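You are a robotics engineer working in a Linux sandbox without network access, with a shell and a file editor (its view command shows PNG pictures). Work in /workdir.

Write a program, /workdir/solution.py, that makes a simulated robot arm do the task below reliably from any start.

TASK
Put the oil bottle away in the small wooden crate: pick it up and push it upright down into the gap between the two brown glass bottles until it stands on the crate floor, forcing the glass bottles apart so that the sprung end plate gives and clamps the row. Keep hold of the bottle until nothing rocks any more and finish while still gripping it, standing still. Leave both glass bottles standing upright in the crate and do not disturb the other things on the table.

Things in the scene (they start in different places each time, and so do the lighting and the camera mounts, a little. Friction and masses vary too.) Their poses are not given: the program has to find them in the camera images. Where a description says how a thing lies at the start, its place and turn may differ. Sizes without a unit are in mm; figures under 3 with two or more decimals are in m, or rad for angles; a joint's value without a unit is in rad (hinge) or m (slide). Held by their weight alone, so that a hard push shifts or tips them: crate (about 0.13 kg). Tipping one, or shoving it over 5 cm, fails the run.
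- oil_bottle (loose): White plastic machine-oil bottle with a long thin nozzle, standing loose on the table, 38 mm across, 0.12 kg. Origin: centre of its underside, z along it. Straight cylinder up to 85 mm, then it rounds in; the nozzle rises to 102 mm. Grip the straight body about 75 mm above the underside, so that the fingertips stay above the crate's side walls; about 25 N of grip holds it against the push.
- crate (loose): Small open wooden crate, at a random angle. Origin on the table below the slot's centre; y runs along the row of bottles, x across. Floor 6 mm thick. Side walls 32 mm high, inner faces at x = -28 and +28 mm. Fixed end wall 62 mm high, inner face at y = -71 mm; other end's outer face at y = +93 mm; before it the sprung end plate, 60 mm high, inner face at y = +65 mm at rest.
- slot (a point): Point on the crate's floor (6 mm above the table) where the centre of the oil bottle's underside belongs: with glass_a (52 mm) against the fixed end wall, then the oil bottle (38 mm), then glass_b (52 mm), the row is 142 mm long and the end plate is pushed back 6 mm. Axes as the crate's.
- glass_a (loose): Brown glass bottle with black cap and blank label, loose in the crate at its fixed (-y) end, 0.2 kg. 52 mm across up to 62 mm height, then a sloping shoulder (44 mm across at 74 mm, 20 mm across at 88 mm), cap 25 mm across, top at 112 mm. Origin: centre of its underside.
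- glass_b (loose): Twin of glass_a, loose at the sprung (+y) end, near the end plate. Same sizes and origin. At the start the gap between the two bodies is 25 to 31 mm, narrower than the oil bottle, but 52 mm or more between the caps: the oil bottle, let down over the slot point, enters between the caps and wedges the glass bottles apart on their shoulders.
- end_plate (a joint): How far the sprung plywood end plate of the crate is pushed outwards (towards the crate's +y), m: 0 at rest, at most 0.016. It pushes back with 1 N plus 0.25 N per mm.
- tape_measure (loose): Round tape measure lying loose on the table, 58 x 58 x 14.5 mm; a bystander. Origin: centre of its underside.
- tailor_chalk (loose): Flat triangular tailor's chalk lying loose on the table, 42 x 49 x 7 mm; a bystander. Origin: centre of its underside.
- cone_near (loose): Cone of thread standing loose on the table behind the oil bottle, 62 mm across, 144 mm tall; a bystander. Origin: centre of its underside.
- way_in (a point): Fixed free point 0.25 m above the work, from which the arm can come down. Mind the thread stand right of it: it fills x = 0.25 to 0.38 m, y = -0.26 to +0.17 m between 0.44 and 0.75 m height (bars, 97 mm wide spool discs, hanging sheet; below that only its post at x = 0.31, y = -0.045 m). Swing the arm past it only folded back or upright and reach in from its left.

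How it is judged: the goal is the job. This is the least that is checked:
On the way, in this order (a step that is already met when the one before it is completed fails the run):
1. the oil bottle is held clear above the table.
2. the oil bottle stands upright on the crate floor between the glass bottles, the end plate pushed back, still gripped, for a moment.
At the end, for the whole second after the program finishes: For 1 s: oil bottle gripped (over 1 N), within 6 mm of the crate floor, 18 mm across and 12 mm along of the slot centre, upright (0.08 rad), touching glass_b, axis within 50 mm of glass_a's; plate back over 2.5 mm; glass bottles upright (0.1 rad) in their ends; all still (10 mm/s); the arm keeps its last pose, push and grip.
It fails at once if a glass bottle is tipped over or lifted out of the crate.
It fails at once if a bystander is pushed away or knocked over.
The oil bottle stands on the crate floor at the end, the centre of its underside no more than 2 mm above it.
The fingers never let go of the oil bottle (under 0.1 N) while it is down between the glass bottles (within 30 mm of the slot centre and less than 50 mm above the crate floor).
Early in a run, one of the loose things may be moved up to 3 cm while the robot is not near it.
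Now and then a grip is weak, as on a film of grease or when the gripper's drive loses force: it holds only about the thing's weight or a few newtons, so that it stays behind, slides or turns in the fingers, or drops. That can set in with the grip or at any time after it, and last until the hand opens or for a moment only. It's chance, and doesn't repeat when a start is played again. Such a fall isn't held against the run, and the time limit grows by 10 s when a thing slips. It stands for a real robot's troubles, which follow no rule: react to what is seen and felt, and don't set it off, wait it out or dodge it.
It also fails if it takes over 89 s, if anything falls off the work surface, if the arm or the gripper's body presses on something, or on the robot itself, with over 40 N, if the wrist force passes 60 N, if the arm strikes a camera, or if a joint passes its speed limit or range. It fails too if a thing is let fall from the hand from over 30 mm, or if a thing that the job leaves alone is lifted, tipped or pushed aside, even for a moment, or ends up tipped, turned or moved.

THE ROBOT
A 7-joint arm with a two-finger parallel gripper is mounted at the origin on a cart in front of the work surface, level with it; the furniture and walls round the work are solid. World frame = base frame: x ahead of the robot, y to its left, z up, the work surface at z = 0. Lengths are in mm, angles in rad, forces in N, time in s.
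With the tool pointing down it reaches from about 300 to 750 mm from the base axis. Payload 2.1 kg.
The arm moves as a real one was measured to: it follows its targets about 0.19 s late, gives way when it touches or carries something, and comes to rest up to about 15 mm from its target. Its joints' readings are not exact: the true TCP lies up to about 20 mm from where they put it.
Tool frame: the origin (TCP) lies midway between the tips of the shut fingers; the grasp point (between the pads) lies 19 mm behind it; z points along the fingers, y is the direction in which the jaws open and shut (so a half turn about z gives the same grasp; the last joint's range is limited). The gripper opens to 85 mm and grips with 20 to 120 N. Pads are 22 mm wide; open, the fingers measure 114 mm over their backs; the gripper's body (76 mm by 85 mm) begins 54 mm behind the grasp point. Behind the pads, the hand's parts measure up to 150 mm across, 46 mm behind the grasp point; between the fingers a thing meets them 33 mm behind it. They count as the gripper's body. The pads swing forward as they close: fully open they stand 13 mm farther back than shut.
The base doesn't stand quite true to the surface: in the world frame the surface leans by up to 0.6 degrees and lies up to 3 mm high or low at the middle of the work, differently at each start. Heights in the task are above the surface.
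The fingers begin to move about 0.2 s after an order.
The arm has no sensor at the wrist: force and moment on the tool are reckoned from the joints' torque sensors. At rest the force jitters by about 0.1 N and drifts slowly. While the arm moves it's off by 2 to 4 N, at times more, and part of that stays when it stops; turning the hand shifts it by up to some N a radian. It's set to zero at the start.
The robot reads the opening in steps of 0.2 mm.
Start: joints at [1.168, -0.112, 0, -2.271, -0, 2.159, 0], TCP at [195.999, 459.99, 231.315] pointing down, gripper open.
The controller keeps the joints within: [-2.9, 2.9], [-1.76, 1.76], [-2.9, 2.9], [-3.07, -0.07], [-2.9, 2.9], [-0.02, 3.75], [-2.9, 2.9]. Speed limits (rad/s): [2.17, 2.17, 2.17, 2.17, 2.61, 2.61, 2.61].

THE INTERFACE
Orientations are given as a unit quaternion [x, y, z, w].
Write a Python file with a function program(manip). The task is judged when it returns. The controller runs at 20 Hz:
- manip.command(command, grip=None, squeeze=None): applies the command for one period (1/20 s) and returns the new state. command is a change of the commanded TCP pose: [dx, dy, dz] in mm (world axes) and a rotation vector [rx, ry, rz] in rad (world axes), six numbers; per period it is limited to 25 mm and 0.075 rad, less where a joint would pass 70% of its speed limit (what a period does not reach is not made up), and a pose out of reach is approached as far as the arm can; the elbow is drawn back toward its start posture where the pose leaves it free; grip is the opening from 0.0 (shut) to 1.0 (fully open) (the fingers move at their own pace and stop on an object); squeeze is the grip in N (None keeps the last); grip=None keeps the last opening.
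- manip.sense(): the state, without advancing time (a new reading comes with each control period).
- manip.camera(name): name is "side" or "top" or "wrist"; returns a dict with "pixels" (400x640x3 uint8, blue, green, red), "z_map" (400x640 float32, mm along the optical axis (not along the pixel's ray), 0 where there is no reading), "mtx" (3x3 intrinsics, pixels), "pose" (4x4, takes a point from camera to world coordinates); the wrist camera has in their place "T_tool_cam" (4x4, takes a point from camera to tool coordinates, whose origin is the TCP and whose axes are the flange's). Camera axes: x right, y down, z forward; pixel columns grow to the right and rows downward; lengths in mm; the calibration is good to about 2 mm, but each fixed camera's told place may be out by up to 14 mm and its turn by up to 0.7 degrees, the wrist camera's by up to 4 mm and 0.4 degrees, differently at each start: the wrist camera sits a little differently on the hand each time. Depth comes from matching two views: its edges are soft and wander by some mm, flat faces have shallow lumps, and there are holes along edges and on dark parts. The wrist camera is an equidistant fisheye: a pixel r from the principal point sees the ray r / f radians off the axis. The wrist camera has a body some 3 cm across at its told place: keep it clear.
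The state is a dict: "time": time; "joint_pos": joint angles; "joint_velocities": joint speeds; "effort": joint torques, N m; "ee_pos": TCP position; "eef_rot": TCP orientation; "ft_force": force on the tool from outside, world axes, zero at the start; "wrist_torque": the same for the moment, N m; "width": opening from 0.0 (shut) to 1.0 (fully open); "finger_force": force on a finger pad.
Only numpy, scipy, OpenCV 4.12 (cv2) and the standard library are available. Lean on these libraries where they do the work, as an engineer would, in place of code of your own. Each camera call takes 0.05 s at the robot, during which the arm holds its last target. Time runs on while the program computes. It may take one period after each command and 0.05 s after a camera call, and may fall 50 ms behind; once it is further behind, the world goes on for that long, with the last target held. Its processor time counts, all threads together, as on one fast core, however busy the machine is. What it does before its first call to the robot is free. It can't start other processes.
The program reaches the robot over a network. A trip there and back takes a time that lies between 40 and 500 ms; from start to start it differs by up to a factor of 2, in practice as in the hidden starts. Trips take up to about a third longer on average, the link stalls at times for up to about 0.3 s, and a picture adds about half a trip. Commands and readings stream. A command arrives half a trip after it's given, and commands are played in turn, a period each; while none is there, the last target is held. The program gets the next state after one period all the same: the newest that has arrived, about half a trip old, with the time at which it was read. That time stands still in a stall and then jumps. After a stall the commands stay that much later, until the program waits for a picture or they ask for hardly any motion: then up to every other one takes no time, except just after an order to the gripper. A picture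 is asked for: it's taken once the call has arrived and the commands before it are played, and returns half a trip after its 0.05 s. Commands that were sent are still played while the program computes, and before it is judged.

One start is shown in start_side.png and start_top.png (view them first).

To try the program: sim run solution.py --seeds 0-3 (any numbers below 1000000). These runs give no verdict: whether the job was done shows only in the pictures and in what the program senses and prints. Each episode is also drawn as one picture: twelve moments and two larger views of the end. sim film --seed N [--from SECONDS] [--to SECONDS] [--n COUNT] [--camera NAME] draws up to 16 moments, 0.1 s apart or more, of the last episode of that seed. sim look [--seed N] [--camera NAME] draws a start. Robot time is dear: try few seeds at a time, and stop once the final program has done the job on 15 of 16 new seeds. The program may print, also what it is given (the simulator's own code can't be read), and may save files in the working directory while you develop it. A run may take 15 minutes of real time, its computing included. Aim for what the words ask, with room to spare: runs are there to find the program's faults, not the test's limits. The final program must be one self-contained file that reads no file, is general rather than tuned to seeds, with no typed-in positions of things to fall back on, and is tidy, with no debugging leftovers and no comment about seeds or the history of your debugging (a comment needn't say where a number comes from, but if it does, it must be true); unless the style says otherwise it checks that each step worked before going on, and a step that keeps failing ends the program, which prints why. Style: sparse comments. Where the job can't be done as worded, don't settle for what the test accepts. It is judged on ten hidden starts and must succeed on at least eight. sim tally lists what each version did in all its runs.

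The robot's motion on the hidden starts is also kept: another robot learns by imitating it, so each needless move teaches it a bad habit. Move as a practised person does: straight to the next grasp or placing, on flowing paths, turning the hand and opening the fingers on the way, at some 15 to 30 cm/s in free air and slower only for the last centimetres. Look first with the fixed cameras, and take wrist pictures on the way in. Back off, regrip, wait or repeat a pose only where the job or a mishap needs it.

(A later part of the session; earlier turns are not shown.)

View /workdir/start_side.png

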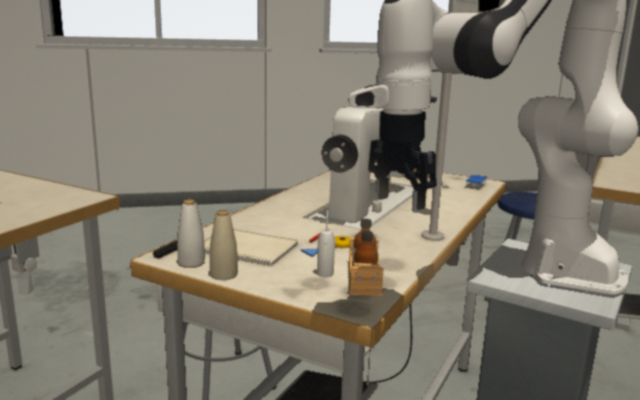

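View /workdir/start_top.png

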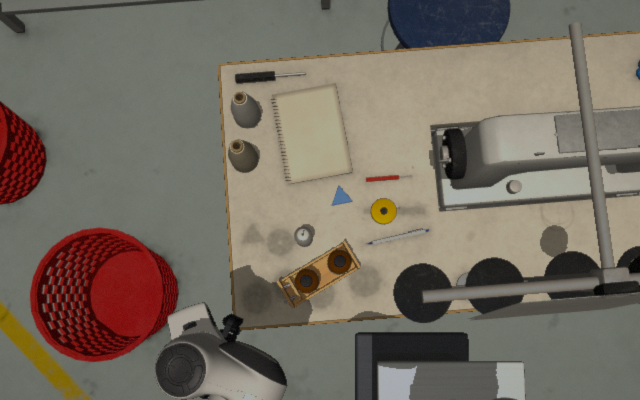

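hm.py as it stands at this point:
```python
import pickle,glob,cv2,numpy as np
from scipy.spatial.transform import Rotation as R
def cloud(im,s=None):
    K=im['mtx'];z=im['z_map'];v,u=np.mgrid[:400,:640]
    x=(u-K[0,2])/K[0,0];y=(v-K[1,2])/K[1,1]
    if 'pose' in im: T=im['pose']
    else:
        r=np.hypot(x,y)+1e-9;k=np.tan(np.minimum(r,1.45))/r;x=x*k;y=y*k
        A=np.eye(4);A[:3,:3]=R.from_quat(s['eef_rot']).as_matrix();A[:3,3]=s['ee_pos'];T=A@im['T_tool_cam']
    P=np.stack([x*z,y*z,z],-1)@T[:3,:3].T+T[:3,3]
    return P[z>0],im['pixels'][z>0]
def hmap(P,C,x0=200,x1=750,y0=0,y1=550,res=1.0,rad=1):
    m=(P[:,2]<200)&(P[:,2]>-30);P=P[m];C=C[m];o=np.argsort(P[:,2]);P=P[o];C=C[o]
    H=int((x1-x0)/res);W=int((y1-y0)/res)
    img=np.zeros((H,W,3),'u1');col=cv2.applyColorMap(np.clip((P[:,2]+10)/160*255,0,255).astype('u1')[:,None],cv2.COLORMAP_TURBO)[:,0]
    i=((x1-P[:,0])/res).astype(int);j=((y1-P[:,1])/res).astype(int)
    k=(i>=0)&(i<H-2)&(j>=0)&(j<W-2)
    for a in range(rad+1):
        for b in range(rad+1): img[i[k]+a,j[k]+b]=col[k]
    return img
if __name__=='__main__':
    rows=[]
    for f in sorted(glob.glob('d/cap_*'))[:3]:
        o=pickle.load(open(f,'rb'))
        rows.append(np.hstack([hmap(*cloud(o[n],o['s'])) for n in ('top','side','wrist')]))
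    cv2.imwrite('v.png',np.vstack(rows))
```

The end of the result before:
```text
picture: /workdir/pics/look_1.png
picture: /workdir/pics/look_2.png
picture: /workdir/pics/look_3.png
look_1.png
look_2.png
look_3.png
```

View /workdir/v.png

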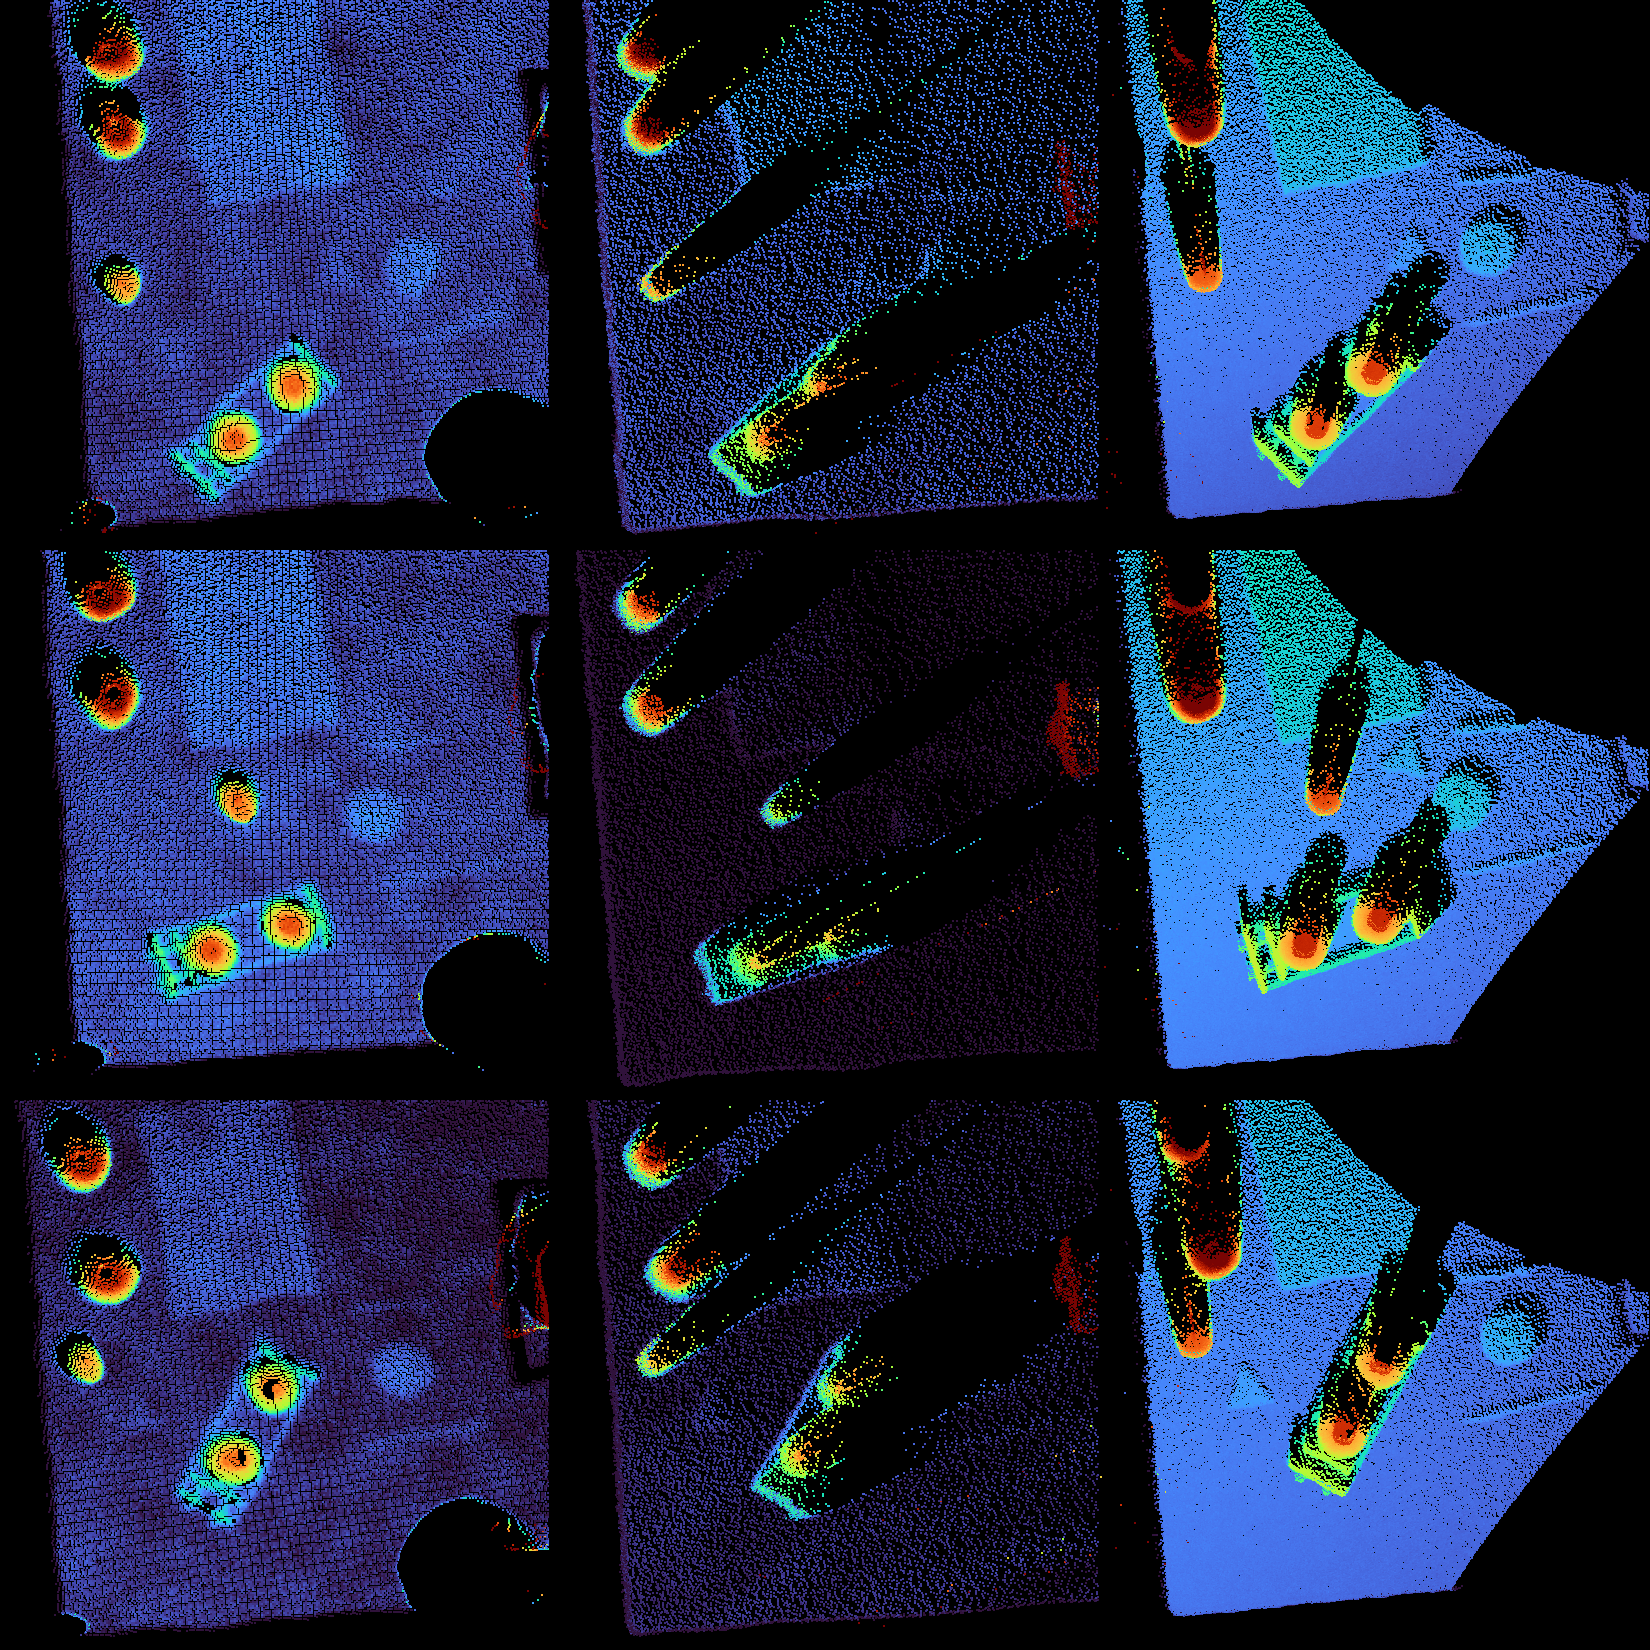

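```bash
cd /workdir; for s in $(seq 13 33); do sim look --seed $s --camera top >/dev/null; done; python3 - <<'E'
import cv2,numpy as np,pickle,glob
ims=[cv2.imread(f'pics/look_{i}.png') for i in range(1,25)]
print(ims[0].shape)
ims=[cv2.resize(i,(640,400))[40:360,170:490] for i in ims]
cv2.imwrite('v.png',np.vstack([np.hstack(ims[r*6:r*6+6]) for r in range(4)]))
from hm import *
for f in sorted(glob.glob('d/cap_*')):
    o=pickle.load(open(f,'rb'))
    for n in('top','side','wrist'):
        P,C=cloud(o[n],o['s'])
        m=(P[:,0]>260)&(P[:,0]<540)&(P[:,1]>100)&(P[:,1]<460)&(abs(P[:,2])<40)
        Q=P[m];A=np.c_[Q[:,:2]-[400,300],np.ones(len(Q))];k=np.ones(len(Q),bool)
        for t in (15,8,5,4,3,3):
            c=np.linalg.lstsq(A[k],Q[k,2],rcond=None)[0];r=Q[:,2]-A@c;k=abs(r)<t
        print(n,np.degrees(c[:2]).round(2),c[2].round(1),r[k].std().round(2),k.mean().round(2))
E
```

View /workdir/v.png

```text
(400, 640, 3)
top [ 0.3 -0.4] 1.0 1.66 0.52
side [ 0.98 -0.46] 7.1 1.5 0.65
wrist [2.14 1.09] 11.5 0.85 0.89
top [-0.42  0.57] 4.8 1.66 0.51
side [0.14 0.47] -16.8 1.53 0.63
wrist [1.68 1.15] 17.1 0.85 0.88
top [-0.29  0.44] -3.5 1.66 0.52
side [-0.47 -0.08] -3.7 1.47 0.71
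wrist [1.04 0.91] 12.7 0.84 0.92
top [-0.26  0.68] 8.3 1.65 0.52
side [1.06 0.86] -8.9 1.47 0.68
wrist [1.3  1.34] 9.7 0.85 0.86
```

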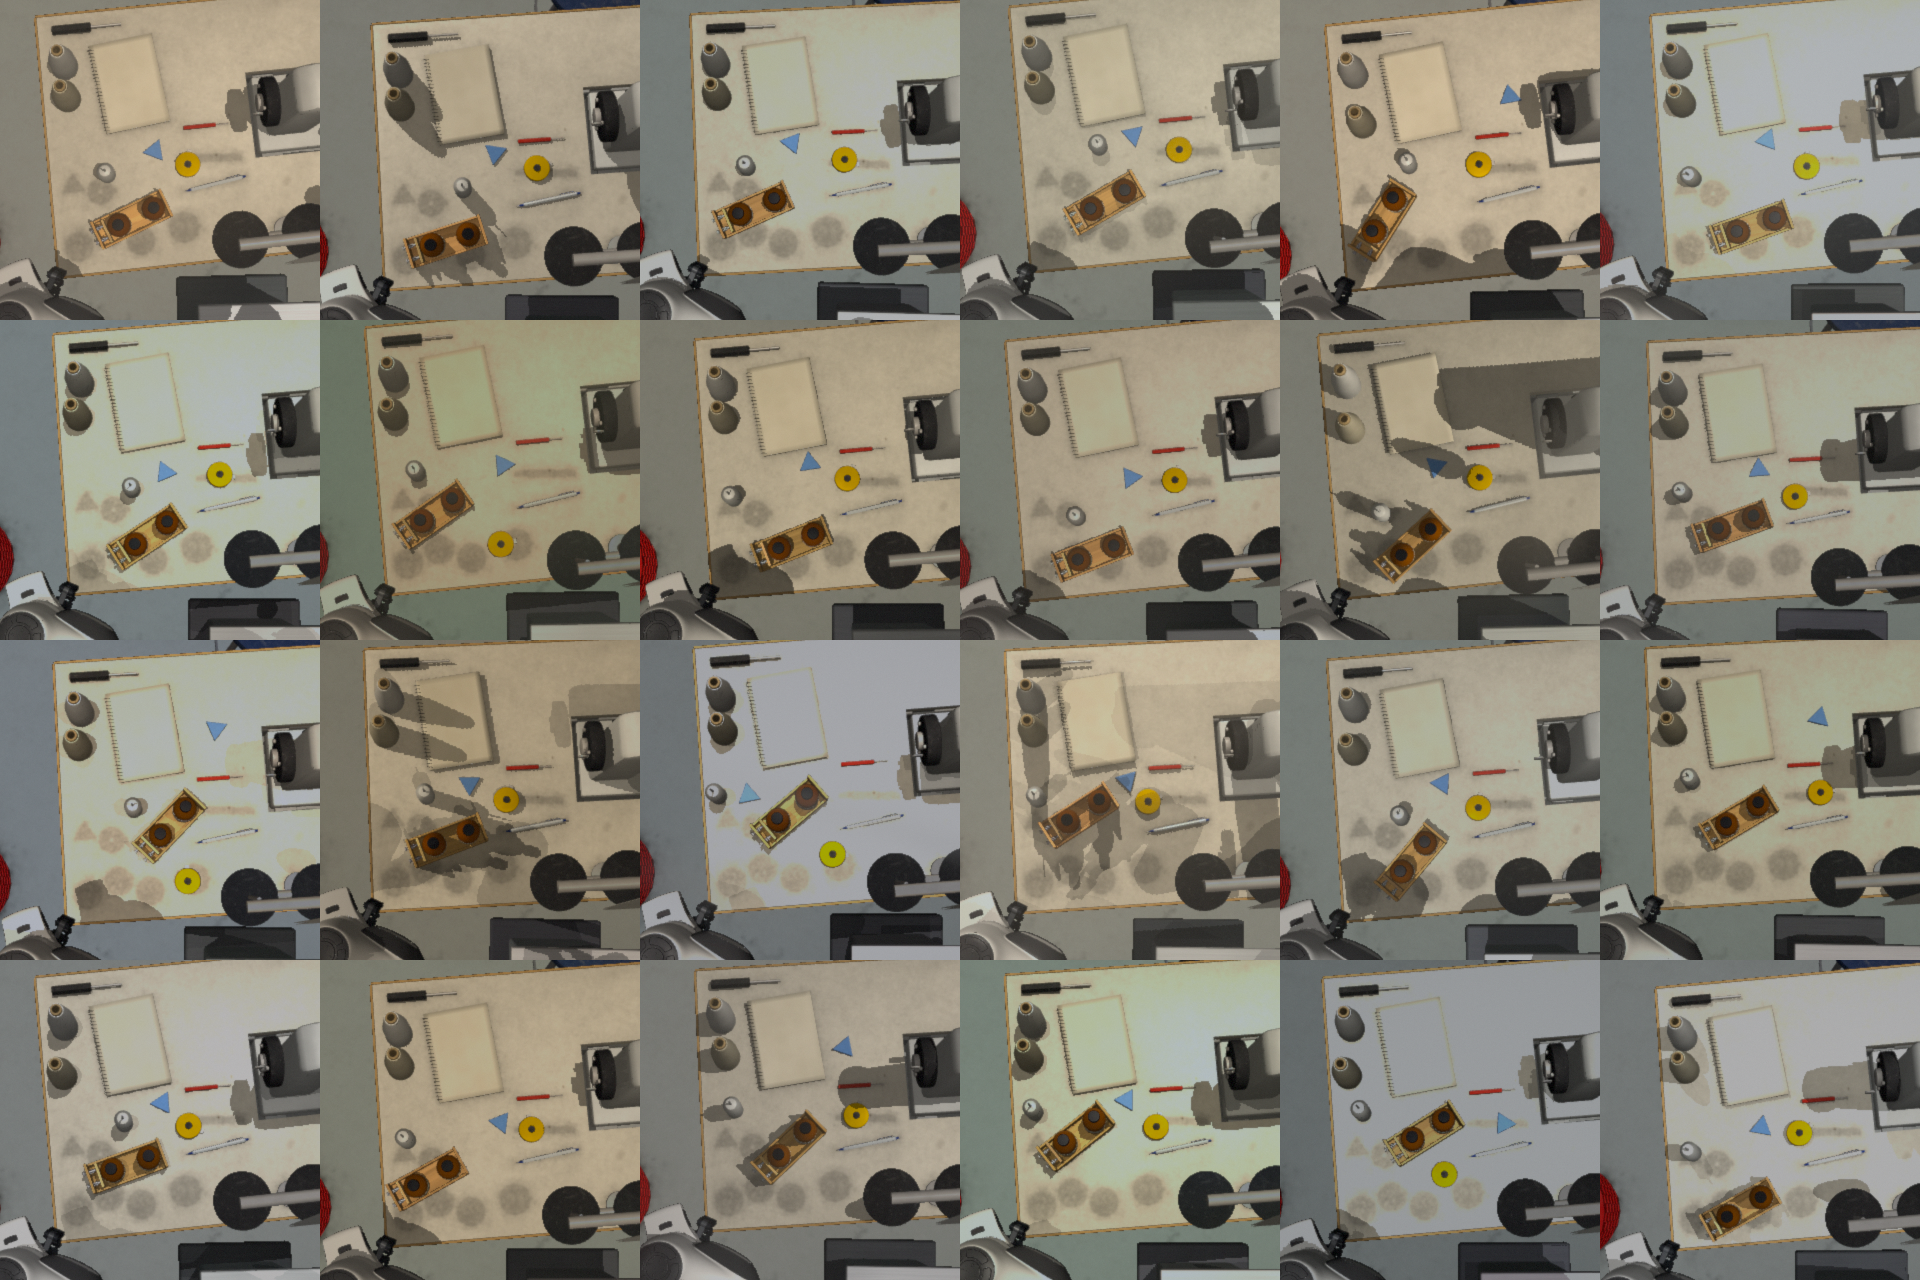

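```bash
cd /workdir; cat > rec.py <<'E'
import pickle,time,os
class Rec:
    def __init__(s,m): s.m=m; s.log=[]; s.pics=[]
    def command(s,c,grip=None,squeeze=None):
        st=s.m.command(c,grip=grip,squeeze=squeeze); s.log.append((list(c),grip,st)); return st
    def sense(s): return s.m.sense()
    def camera(s,n):
        a=s.m.sense(); im=s.m.camera(n); s.pics.append((n,im,a,s.m.sense(),len(s.log))); return im
    def save(s,tag):
        f='/workdir/d/%s_%d_%d.pkl'%(tag,int(time.time()*1000),os.getpid()); pickle.dump((s.log,s.pics),open(f,'wb')); print(f)
E
cat > ex1.py <<'E'
import sys; sys.path.insert(0,'/workdir')
import numpy as np, cv2
from scipy.spatial.transform import Rotation as R
from scipy import ndimage as ndi
from rec import Rec
from hm import cloud
def find(im):
    P,C=cloud(im)
    m=(abs(P[:,2])<30)&(P[:,0]>250)&(P[:,1]>100); z0=np.median(P[m,2])
    m=(P[:,2]-z0>68)&(P[:,2]<200)&(P[:,0]>250)&(P[:,0]<600)&(P[:,1]>150)&(P[:,1]<520)
    P=P[m];C=C[m].astype(float);ij=(P[:,:2]/4).astype(int);G=np.zeros((200,200),bool);G[ij[:,0],ij[:,1]]=1
    L,n=ndi.label(G,np.ones((3,3)));l=L[ij[:,0],ij[:,1]];gl=[];oil=None
    for k in range(1,n+1):
        q=P[l==k];c=C[l==k].mean(0)
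        if len(q)<40 or q[:,2].max()-z0>125: continue
        print(q.mean(0),len(q),c,q[:,2].max()-z0)
        if c[0]/c[2]>0.7: oil=q.mean(0)
        else: gl.append(q.mean(0))
    return oil,sorted(gl,key=lambda p:p[1])
def down(y): return R.from_euler('z',y)*R.from_euler('x',np.pi)
def program(m):
    m=Rec(m); s=m.sense(); oil,(a,b)=find(m.camera('top'))
    yaw=np.arctan2(*(b-a)[1::-1]); T=[s['ee_pos'].copy(),R.from_quat(s['eef_rot'])]
    def go(p,r,t,hold=0,grip=None):
        n=int(t*20);p0,r0=T;dv=(r*r0.inv()).as_rotvec();u=np.linspace(0,1,n+1);u=u**3*(10-15*u+6*u*u)
        for d in np.diff(u): m.command(np.r_[(p-p0)*d,dv*d],grip)
        for i in range(hold): m.command(np.zeros(6))
        T[:]=np.array(p,float),r
    go(np.r_[oil[:2],190],down(yaw),1.8); m.camera('wrist'); go(*T,0.05,15); m.camera('wrist')
    go(np.r_[oil[:2],160],down(yaw),.6,15); m.camera('wrist')
    c=(a+b)/2
    go(np.r_[c[:2],195],down(yaw),1.2,15); m.camera('wrist')
    for d in ([3,0,0],[3,0,0],[-6,0,0],[0,4,0],[0,-4,0],[0,0,-30]):
        go(T[0]+d,T[1],.3,10)
    m.camera('wrist');m.camera('top');m.camera('side')
    m.save('ex1')
E
sim run ex1.py --seeds 2-3
python3 - <<'E'
from hm import *
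o=pickle.load(open(sorted(glob.glob('d/cap_*'))[0],'rb'))
for n in ('top','side'):
  P,C=cloud(o[n]); m=(P[:,0]>200)&(P[:,0]<420)&(P[:,1]>0)&(P[:,1]<220)&(P[:,2]>300)
  Q=P[m]
  for z in range(400,800,25):
    q=Q[(Q[:,2]>z)&(Q[:,2]<z+25)]
    if len(q)>5: print(n,z,len(q),np.percentile(q[:,0],[1,99]).round(),np.percentile(q[:,1],[1,99]).round())
E
```

```text
seed 2: ran (14.41 s)
  peaks (forces smoothed over 0.04 s; joint_speed as a share of its limit): {'wrist_N': 1.25, 'joint_speed': 0.53}
  printed:
    [358.19822891 359.39475851 100.67154653] 333 [11.45345345 34.17417417 58.06006006] 120.3655254689229
    [386.35958123 289.2201156  101.81775833] 316 [10.41772152 35.73417722 62.09177215] 122.5389263151128
    [545.16197181 415.03120184 100.13714034] 190 [114.75789474 127.12105263 131.91052632] 113.35439338265905
    /workdir/d/ex1_1799213144629_1227.pkl
seed 3: ran (14.22 s)
  peaks (forces smoothed over 0.04 s; joint_speed as a share of its limit): {'wrist_N': 4.16, 'joint_speed': 0.68}
  printed:
    [311.8982714  314.97111865  94.77384394] 337 [22.96142433 47.96439169 74.42433234] 118.76259471517938
    [364.10196209 256.89982382  94.2316907 ] 352 [22.36647727 47.71306818 74.64204545] 118.17286962933167
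    [463.89492103 425.38639158  93.55469015] 195 [125.08717949 134.06666667 139.24615385] 116.54010241470382
    [597.01768708 429.85461218  85.63820231] 63 [61.44444444 74.23809524 80.49206349] 108.76445884509917
    /workdir/d/ex1_1799213144240_1225.pkl
seed 2 drawn, picture: /workdir/pics/film_6_2.png
seed 3 drawn, picture: /workdir/pics/film_6_3.png
2 run
top 400 23 [254. 339.] [ 19. 153.]
top 425 122 [255. 346.] [  9. 156.]
top 450 2318 [261. 343.] [  1. 154.]
top 475 147 [271. 309.] [  4. 127.]
top 500 64 [275. 309.] [  4. 128.]
top 525 29 [268. 309.] [  3. 131.]
top 550 27 [269. 309.] [  3. 131.]
top 575 33 [271. 308.] [  2. 135.]
top 600 34 [273. 308.] [  5. 139.]
top 625 36 [275. 306.] [  1. 142.]
top 650 55 [277. 308.] [  3. 146.]
top 675 97 [281. 310.] [  5. 147.]
top 700 211 [289. 309.] [  8. 151.]
top 725 975 [291. 309.] [  1. 152.]
side 550 10 [206. 228.] [167. 194.]
side 575 89 [217. 292.] [  1. 133.]
```

View /workdir/pics/film_6_3.png

```bash
cd /workdir; cat > a1.py <<'E'
from hm import *
np.set_printoptions(precision=1,suppress=True,linewidth=200)
rows=[]
for f in sorted(glob.glob('d/ex1_*')):
    log,pics=pickle.load(open(f,'rb'))
    w=[p for p in pics if p[0]=='wrist']
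    rows.append(np.hstack([w[i][1]['pixels'] for i in (1,3,4)]))
    rows.append(np.hstack([hmap(*cloud(w[i][1],w[i][3]),x0=220,x1=620,y0=-40,y1=600,rad=0) for i in (1,3,4)]))
    T=pics[0][2]['ee_pos'].copy();r=R.from_quat(pics[0][2]['eef_rot'])
    for i,(c,g,s) in enumerate(log):
        T+=c[:3];r=R.from_rotvec(c[3:])*r
        if i%3==0 and f==sorted(glob.glob('d/ex1_*'))[0]:print(i,'%.2f'%s['time'],T,s['ee_pos']-T,np.degrees((R.from_quat(s['eef_rot'])*r.inv()).as_rotvec()),s['ft_force'])
    print([(p[2]['time'],p[3]['time'],p[4]) for p in pics]); print(np.round(s['joint_pos']*57.3))
cv2.imwrite('v.png',np.vstack(rows))
E
python3 a1.py
```

View /workdir/v.png

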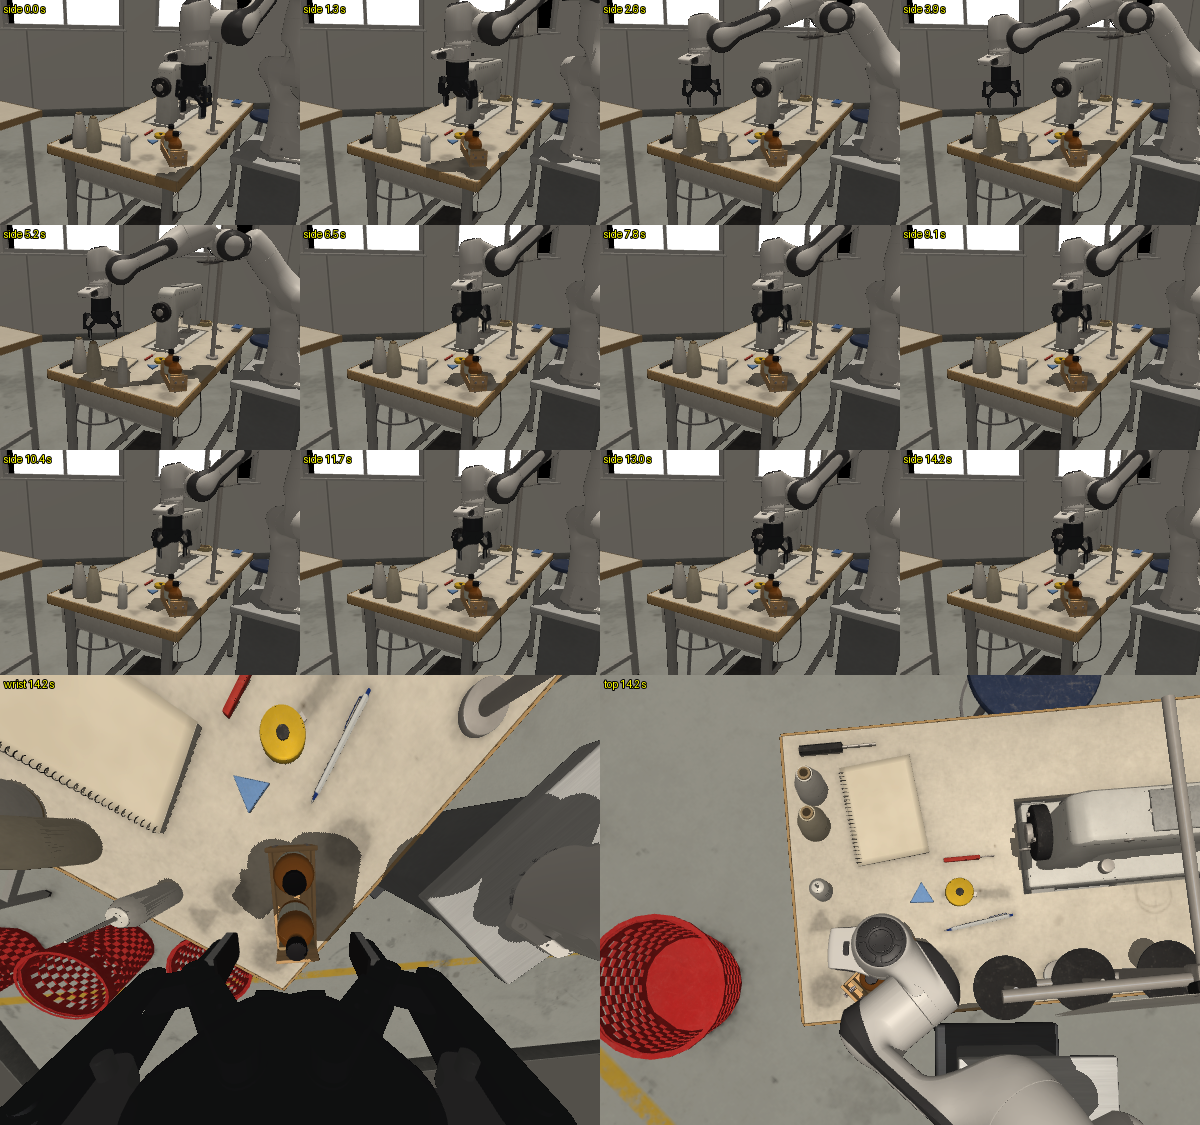

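```text
0 0.24 [196.3 460.4 232.2] [-0.1  0.   0. ] [ 0. -0. -0.] [-0.2  0.   0.1]
3 0.39 [200.9 460.1 231.7] [-4.6  0.4  0.5] [ 0.  -0.  -0.8] [-0.   0.   0.1]
6 0.54 [217.8 458.8 229.9] [-21.5   1.6   2.3] [ 0.   0.  -3.5] [-0.1  0.   0.1]
9 0.69 [250.3 456.3 226.5] [-52.5   3.4   5.7] [ 0.   0.  -8.5] [-1.2 -0.2 -0.2]
12 0.84 [297.5 452.7 221.5] [-89.5   3.4  10.7] [  0.1   0.1 -14.1] [-2.7  0.1 -1.7]
15 0.99 [355.2 448.3 215.5] [-121.1    2.7   16.5] [  0.2   0.2 -19.1] [-2.  -0.1 -2.8]
18 1.14 [417.5 443.5 208.9] [-140.6    1.3   21. ] [  0.3   0.1 -22.5] [-1.4  0.3 -2.6]
21 1.28 [477.4 439.  202.6] [-148.    -0.6   23.7] [  0.4  -0.4 -24.1] [-2.9 -0.3 -2. ]
24 1.44 [528.7 435.1 197.2] [-133.8   -2.2   23.3] [  0.8  -1.1 -22.3] [-1.8 -0.7 -1.4]
27 1.59 [566.4 432.2 193.2] [-110.3   -4.1   20.3] [  0.9  -1.6 -18.8] [-4.2 -0.2 -0.8]
30 1.74 [588.4 430.5 190.9] [-78.1  -8.4  15.6] [  0.4  -1.7 -13.8] [-2.6 -2.1 -0.8]
33 1.89 [596.4 429.9 190.1] [-44.2 -10.9   9.9] [-0.  -1.6 -8.3] [-1.6 -1.2 -2.9]
36 2.33 [597.  429.9 190. ] [-0.1 -5.4 -0.7] [-0.  -1.1 -1.1] [-3.7 -1.7 -2.7]
39 2.48 [597.  429.9 190. ] [ 0.1 -2.7  0.1] [ 0.1 -1.1 -0.8] [-3.2 -2.4 -3.7]
42 2.63 [597.  429.9 190. ] [-0.1 -1.9  1.1] [ 0.1 -1.1 -0.7] [-3.2 -2.  -3.4]
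45 2.78 [597.  429.9 190. ] [-0.3 -1.3  1.2] [ 0.2 -1.  -0.7] [-3.1 -2.2 -3.6]
48 2.92 [597.  429.9 190. ] [-0.6 -1.   1. ] [ 0.3 -0.9 -0.7] [-2.8 -2.5 -3.4]
51 3.08 [597.  429.9 190. ] [-0.8 -0.8  1. ] [ 0.5 -0.9 -0.7] [-2.6 -2.4 -3.3]
54 3.51 [597.  429.9 186.9] [-1.2 -0.   4. ] [ 0.7 -0.7 -0.7] [-2.5 -2.8 -3.2]
57 3.67 [597.  429.9 175. ] [-1.3  0.1 15.9] [ 0.7 -0.7 -0.7] [-2.7 -2.9 -3.3]
60 3.81 [597.  429.9 163.1] [-1.7  0.2 26.7] [ 0.7 -0.5 -0.7] [-2.6 -2.  -2.3]
63 3.96 [597.  429.9 160. ] [-2.9 -0.4 23. ] [ 0.5 -0.1 -0.7] [-2.4  0.1 -1. ]
66 4.11 [597.  429.9 160. ] [-4.3 -1.4 11.3] [ 0.1  0.6 -0.7] [-3.2 -0.6 -0.1]
69 4.26 [597.  429.9 160. ] [-4.2 -1.3  2.9] [ 0.   0.9 -0.7] [-2.6 -0.2 -0.5]
72 4.41 [597.  429.9 160. ] [-4.3 -1.1  1.4] [ 0.   0.9 -0.7] [-3.5 -0.6  0.1]
75 4.56 [597.  429.9 160. ] [-4.2 -1.   1.4] [ 0.1  0.9 -0.7] [-3.6 -0.7 -0.2]
78 4.70 [597.  429.9 160. ] [-4.2 -1.   1.4] [ 0.1  0.9 -0.6] [-3.6 -0.5  0. ]
81 5.14 [592.9 427.5 160.6] [-0.3  1.7  0.8] [ 0.1  0.9 -0.5] [-3.5 -0.6 -0.3]
84 5.29 [570.2 415.  163.6] [22.4 14.2 -2.3] [ 0.1  0.9 -0.5] [-3.4 -0.5 -0.5]
87 5.45 [525.7 390.2 169.6] [66.7 39.3 -8.9] [ 0.2  0.8 -0.5] [-2.1 -0.6  0. ]
90 5.59 [467.5 357.9 177.5] [116.6  70.4 -20.8] [ 0.4  0.5 -0.2] [ 0.7  1.4 -1.9]
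93 5.74 [409.3 325.5 185.4] [151.   91.3 -26.7] [0.6 0.4 0.2] [ 0.4  0.8 -3. ]
96 5.90 [364.8 300.8 191.4] [166.7  99.9  -6.3] [ 1.9 -1.   0.2] [-0.5  0.4 -4.8]
99 6.04 [342.2 288.2 194.4] [155.1  96.8  25.5] [ 3.3 -2.6  0.2] [-0.7  2.  -1. ]
102 6.19 [338.  285.9 195. ] [106.1  72.4  40.9] [ 3.2 -2.2  0.2] [0.3 1.5 3.4]
105 6.34 [338.  285.9 195. ] [47.2 34.1 15.2] [0.8 0.7 0.3] [-3.1 -1.  -3.1]
108 6.50 [338.  285.9 195. ] [20.8 13.6 -3.4] [-0.1  1.6  0.4] [-2.4 -0.5 -1.4]
111 6.65 [338.  285.9 195. ] [17.3 10.7 -4.2] [-0.   1.5  0.4] [-1.5  1.3  0.2]
114 6.79 [338.  285.9 195. ] [17.7 11.1 -3.1] [0.1 1.4 0.4] [-2.  1. -0.]
117 6.95 [338.  285.9 195. ] [17.7 11.1 -3. ] [0.1 1.4 0.3] [-2.3  0.9 -0.3]
120 7.32 [339.5 285.9 195. ] [16.3 11.1 -3. ] [0.1 1.4 0.3] [-2.2  0.8 -0.2]
123 7.53 [341.  285.9 195. ] [14.8 11.1 -3. ] [0.1 1.4 0.3] [-2.2  0.7 -0.2]
126 7.68 [341.  285.9 195. ] [14.9 11.2 -2.9] [0.1 1.4 0.3] [-2.2  0.8  0. ]
129 7.83 [341.  285.9 195. ] [15.1 11.4 -2.8] [0.1 1.3 0.3] [-2.3  0.7 -0.2]
132 7.97 [341.  285.9 195. ] [15.2 11.4 -2.8] [0.2 1.3 0.3] [-2.3  0.7 -0.3]
135 8.12 [341.6 285.9 195. ] [14.5 11.4 -2.8] [0.2 1.3 0.3] [-2.3  0.6 -0.2]
138 8.28 [343.9 285.9 195. ] [12.3 11.5 -2.8] [0.2 1.3 0.3] [-2.3  0.7 -0.2]
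141 8.43 [344.  285.9 195. ] [12.3 11.5 -2.8] [0.2 1.3 0.3] [-2.4  0.5 -0.3]
144 8.58 [344.  285.9 195. ] [12.8 11.4 -2.7] [0.2 1.2 0.3] [-2.5  0.8 -0.7]
147 8.72 [344.  285.9 195. ] [13.1 11.2 -2.6] [0.2 1.2 0.3] [-2.7  1.  -0.7]
150 8.88 [343.8 285.9 195. ] [13.3 11.2 -2.7] [0.2 1.2 0.3] [-2.8  1.1 -0.7]
153 9.03 [339.3 285.9 195. ] [17.8 11.2 -2.6] [0.2 1.2 0.3] [-2.7  1.1 -0.7]
156 9.18 [338.  285.9 195. ] [19.1 11.2 -2.7] [0.2 1.2 0.3] [-2.7  1.1 -0.6]
159 9.33 [338.  285.9 195. ] [19.1 11.2 -2.6] [0.2 1.2 0.3] [-2.8  1.1 -0.6]
162 9.47 [338.  285.9 195. ] [19.1 11.2 -2.7] [0.2 1.2 0.2] [-2.8  1.1 -0.6]
165 9.63 [338.  285.9 195. ] [19.1 11.2 -2.7] [0.2 1.2 0.3] [-2.8  1.1 -0.6]
168 9.78 [338.  287.9 195. ] [19.1  9.2 -2.7] [0.2 1.2 0.3] [-2.8  1.1 -0.6]
171 9.93 [338.  289.9 195. ] [19.1  7.2 -2.6] [0.2 1.2 0.3] [-2.8  1.1 -0.6]
174 10.08 [338.  289.9 195. ] [18.9  7.4 -2.6] [0.2 1.2 0.3] [-2.7  1.1 -0.8]
177 10.23 [338.  289.9 195. ] [18.2  8.2 -2.6] [0.2 1.2 0.3] [-2.4  0.3 -0.6]
180 10.38 [338.  289.9 195. ] [17.9  8.5 -2.7] [0.2 1.2 0.3] [-2.4  0.1 -0.7]
183 10.53 [338.  289.1 195. ] [17.9  9.4 -2.7] [0.2 1.2 0.3] [-2.4  0.2 -0.7]
186 10.68 [338.  286.1 195. ] [17.9 12.4 -2.6] [0.2 1.2 0.3] [-2.4  0.2 -0.7]
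189 10.82 [338.  285.9 195. ] [17.9 12.5 -2.7] [0.2 1.2 0.3] [-2.4  0.1 -0.7]
192 10.98 [338.  285.9 195. ] [17.9 12.5 -2.7] [0.2 1.2 0.3] [-2.3  0.2 -0.7]
195 11.13 [338.  285.9 195. ] [17.9 12.6 -2.6] [0.2 1.2 0.3] [-2.3  0.2 -0.7]
198 11.28 [338.  285.9 193.9] [17.9 12.5 -1.6] [0.2 1.2 0.3] [-2.4  0.2 -0.8]
201 11.43 [338.  285.9 171.3] [17.9 12.6 21. ] [0.2 1.2 0.3] [-2.4  0.2 -0.8]
204 11.57 [338.  285.9 165. ] [17.9 12.5 27. ] [0.2 1.2 0.3] [-2.5  0.6  0. ]
207 11.72 [338.  285.9 165. ] [17.7 12.1 17.9] [0.5 0.7 0.2] [-3.3  0.2  0.3]
210 11.88 [338.  285.9 165. ] [15.5 10.   3.9] [0.3 0.9 0.2] [-2.4 -0.4 -1.8]
213 12.03 [338.  285.9 165. ] [15.1  9.7 -0.4] [0.2 1.1 0.2] [-2.   0.3 -1.5]
[(0.0, 0.2, 0), (1.9917, 2.2833, 36), (3.075, 3.3583, 52), (4.7, 4.9917, 79), (6.95, 7.2167, 118), (12.025, 12.3, 214), (12.3, 12.575, 214), (12.575, 12.8583, 214)]
[  39.   -7.    0. -141.    1.  134.  -93.]
[(0.0, 0.2, 0), (2.0083, 2.3167, 36), (3.1167, 3.425, 52), (4.7833, 5.0917, 79), (7.0417, 7.3417, 118), (12.1417, 12.4333, 214), (12.4333, 12.7333, 214), (12.7333, 13.0333, 214)]
[  41.   -2.   -0. -135.    1.  133.  -72.]
```

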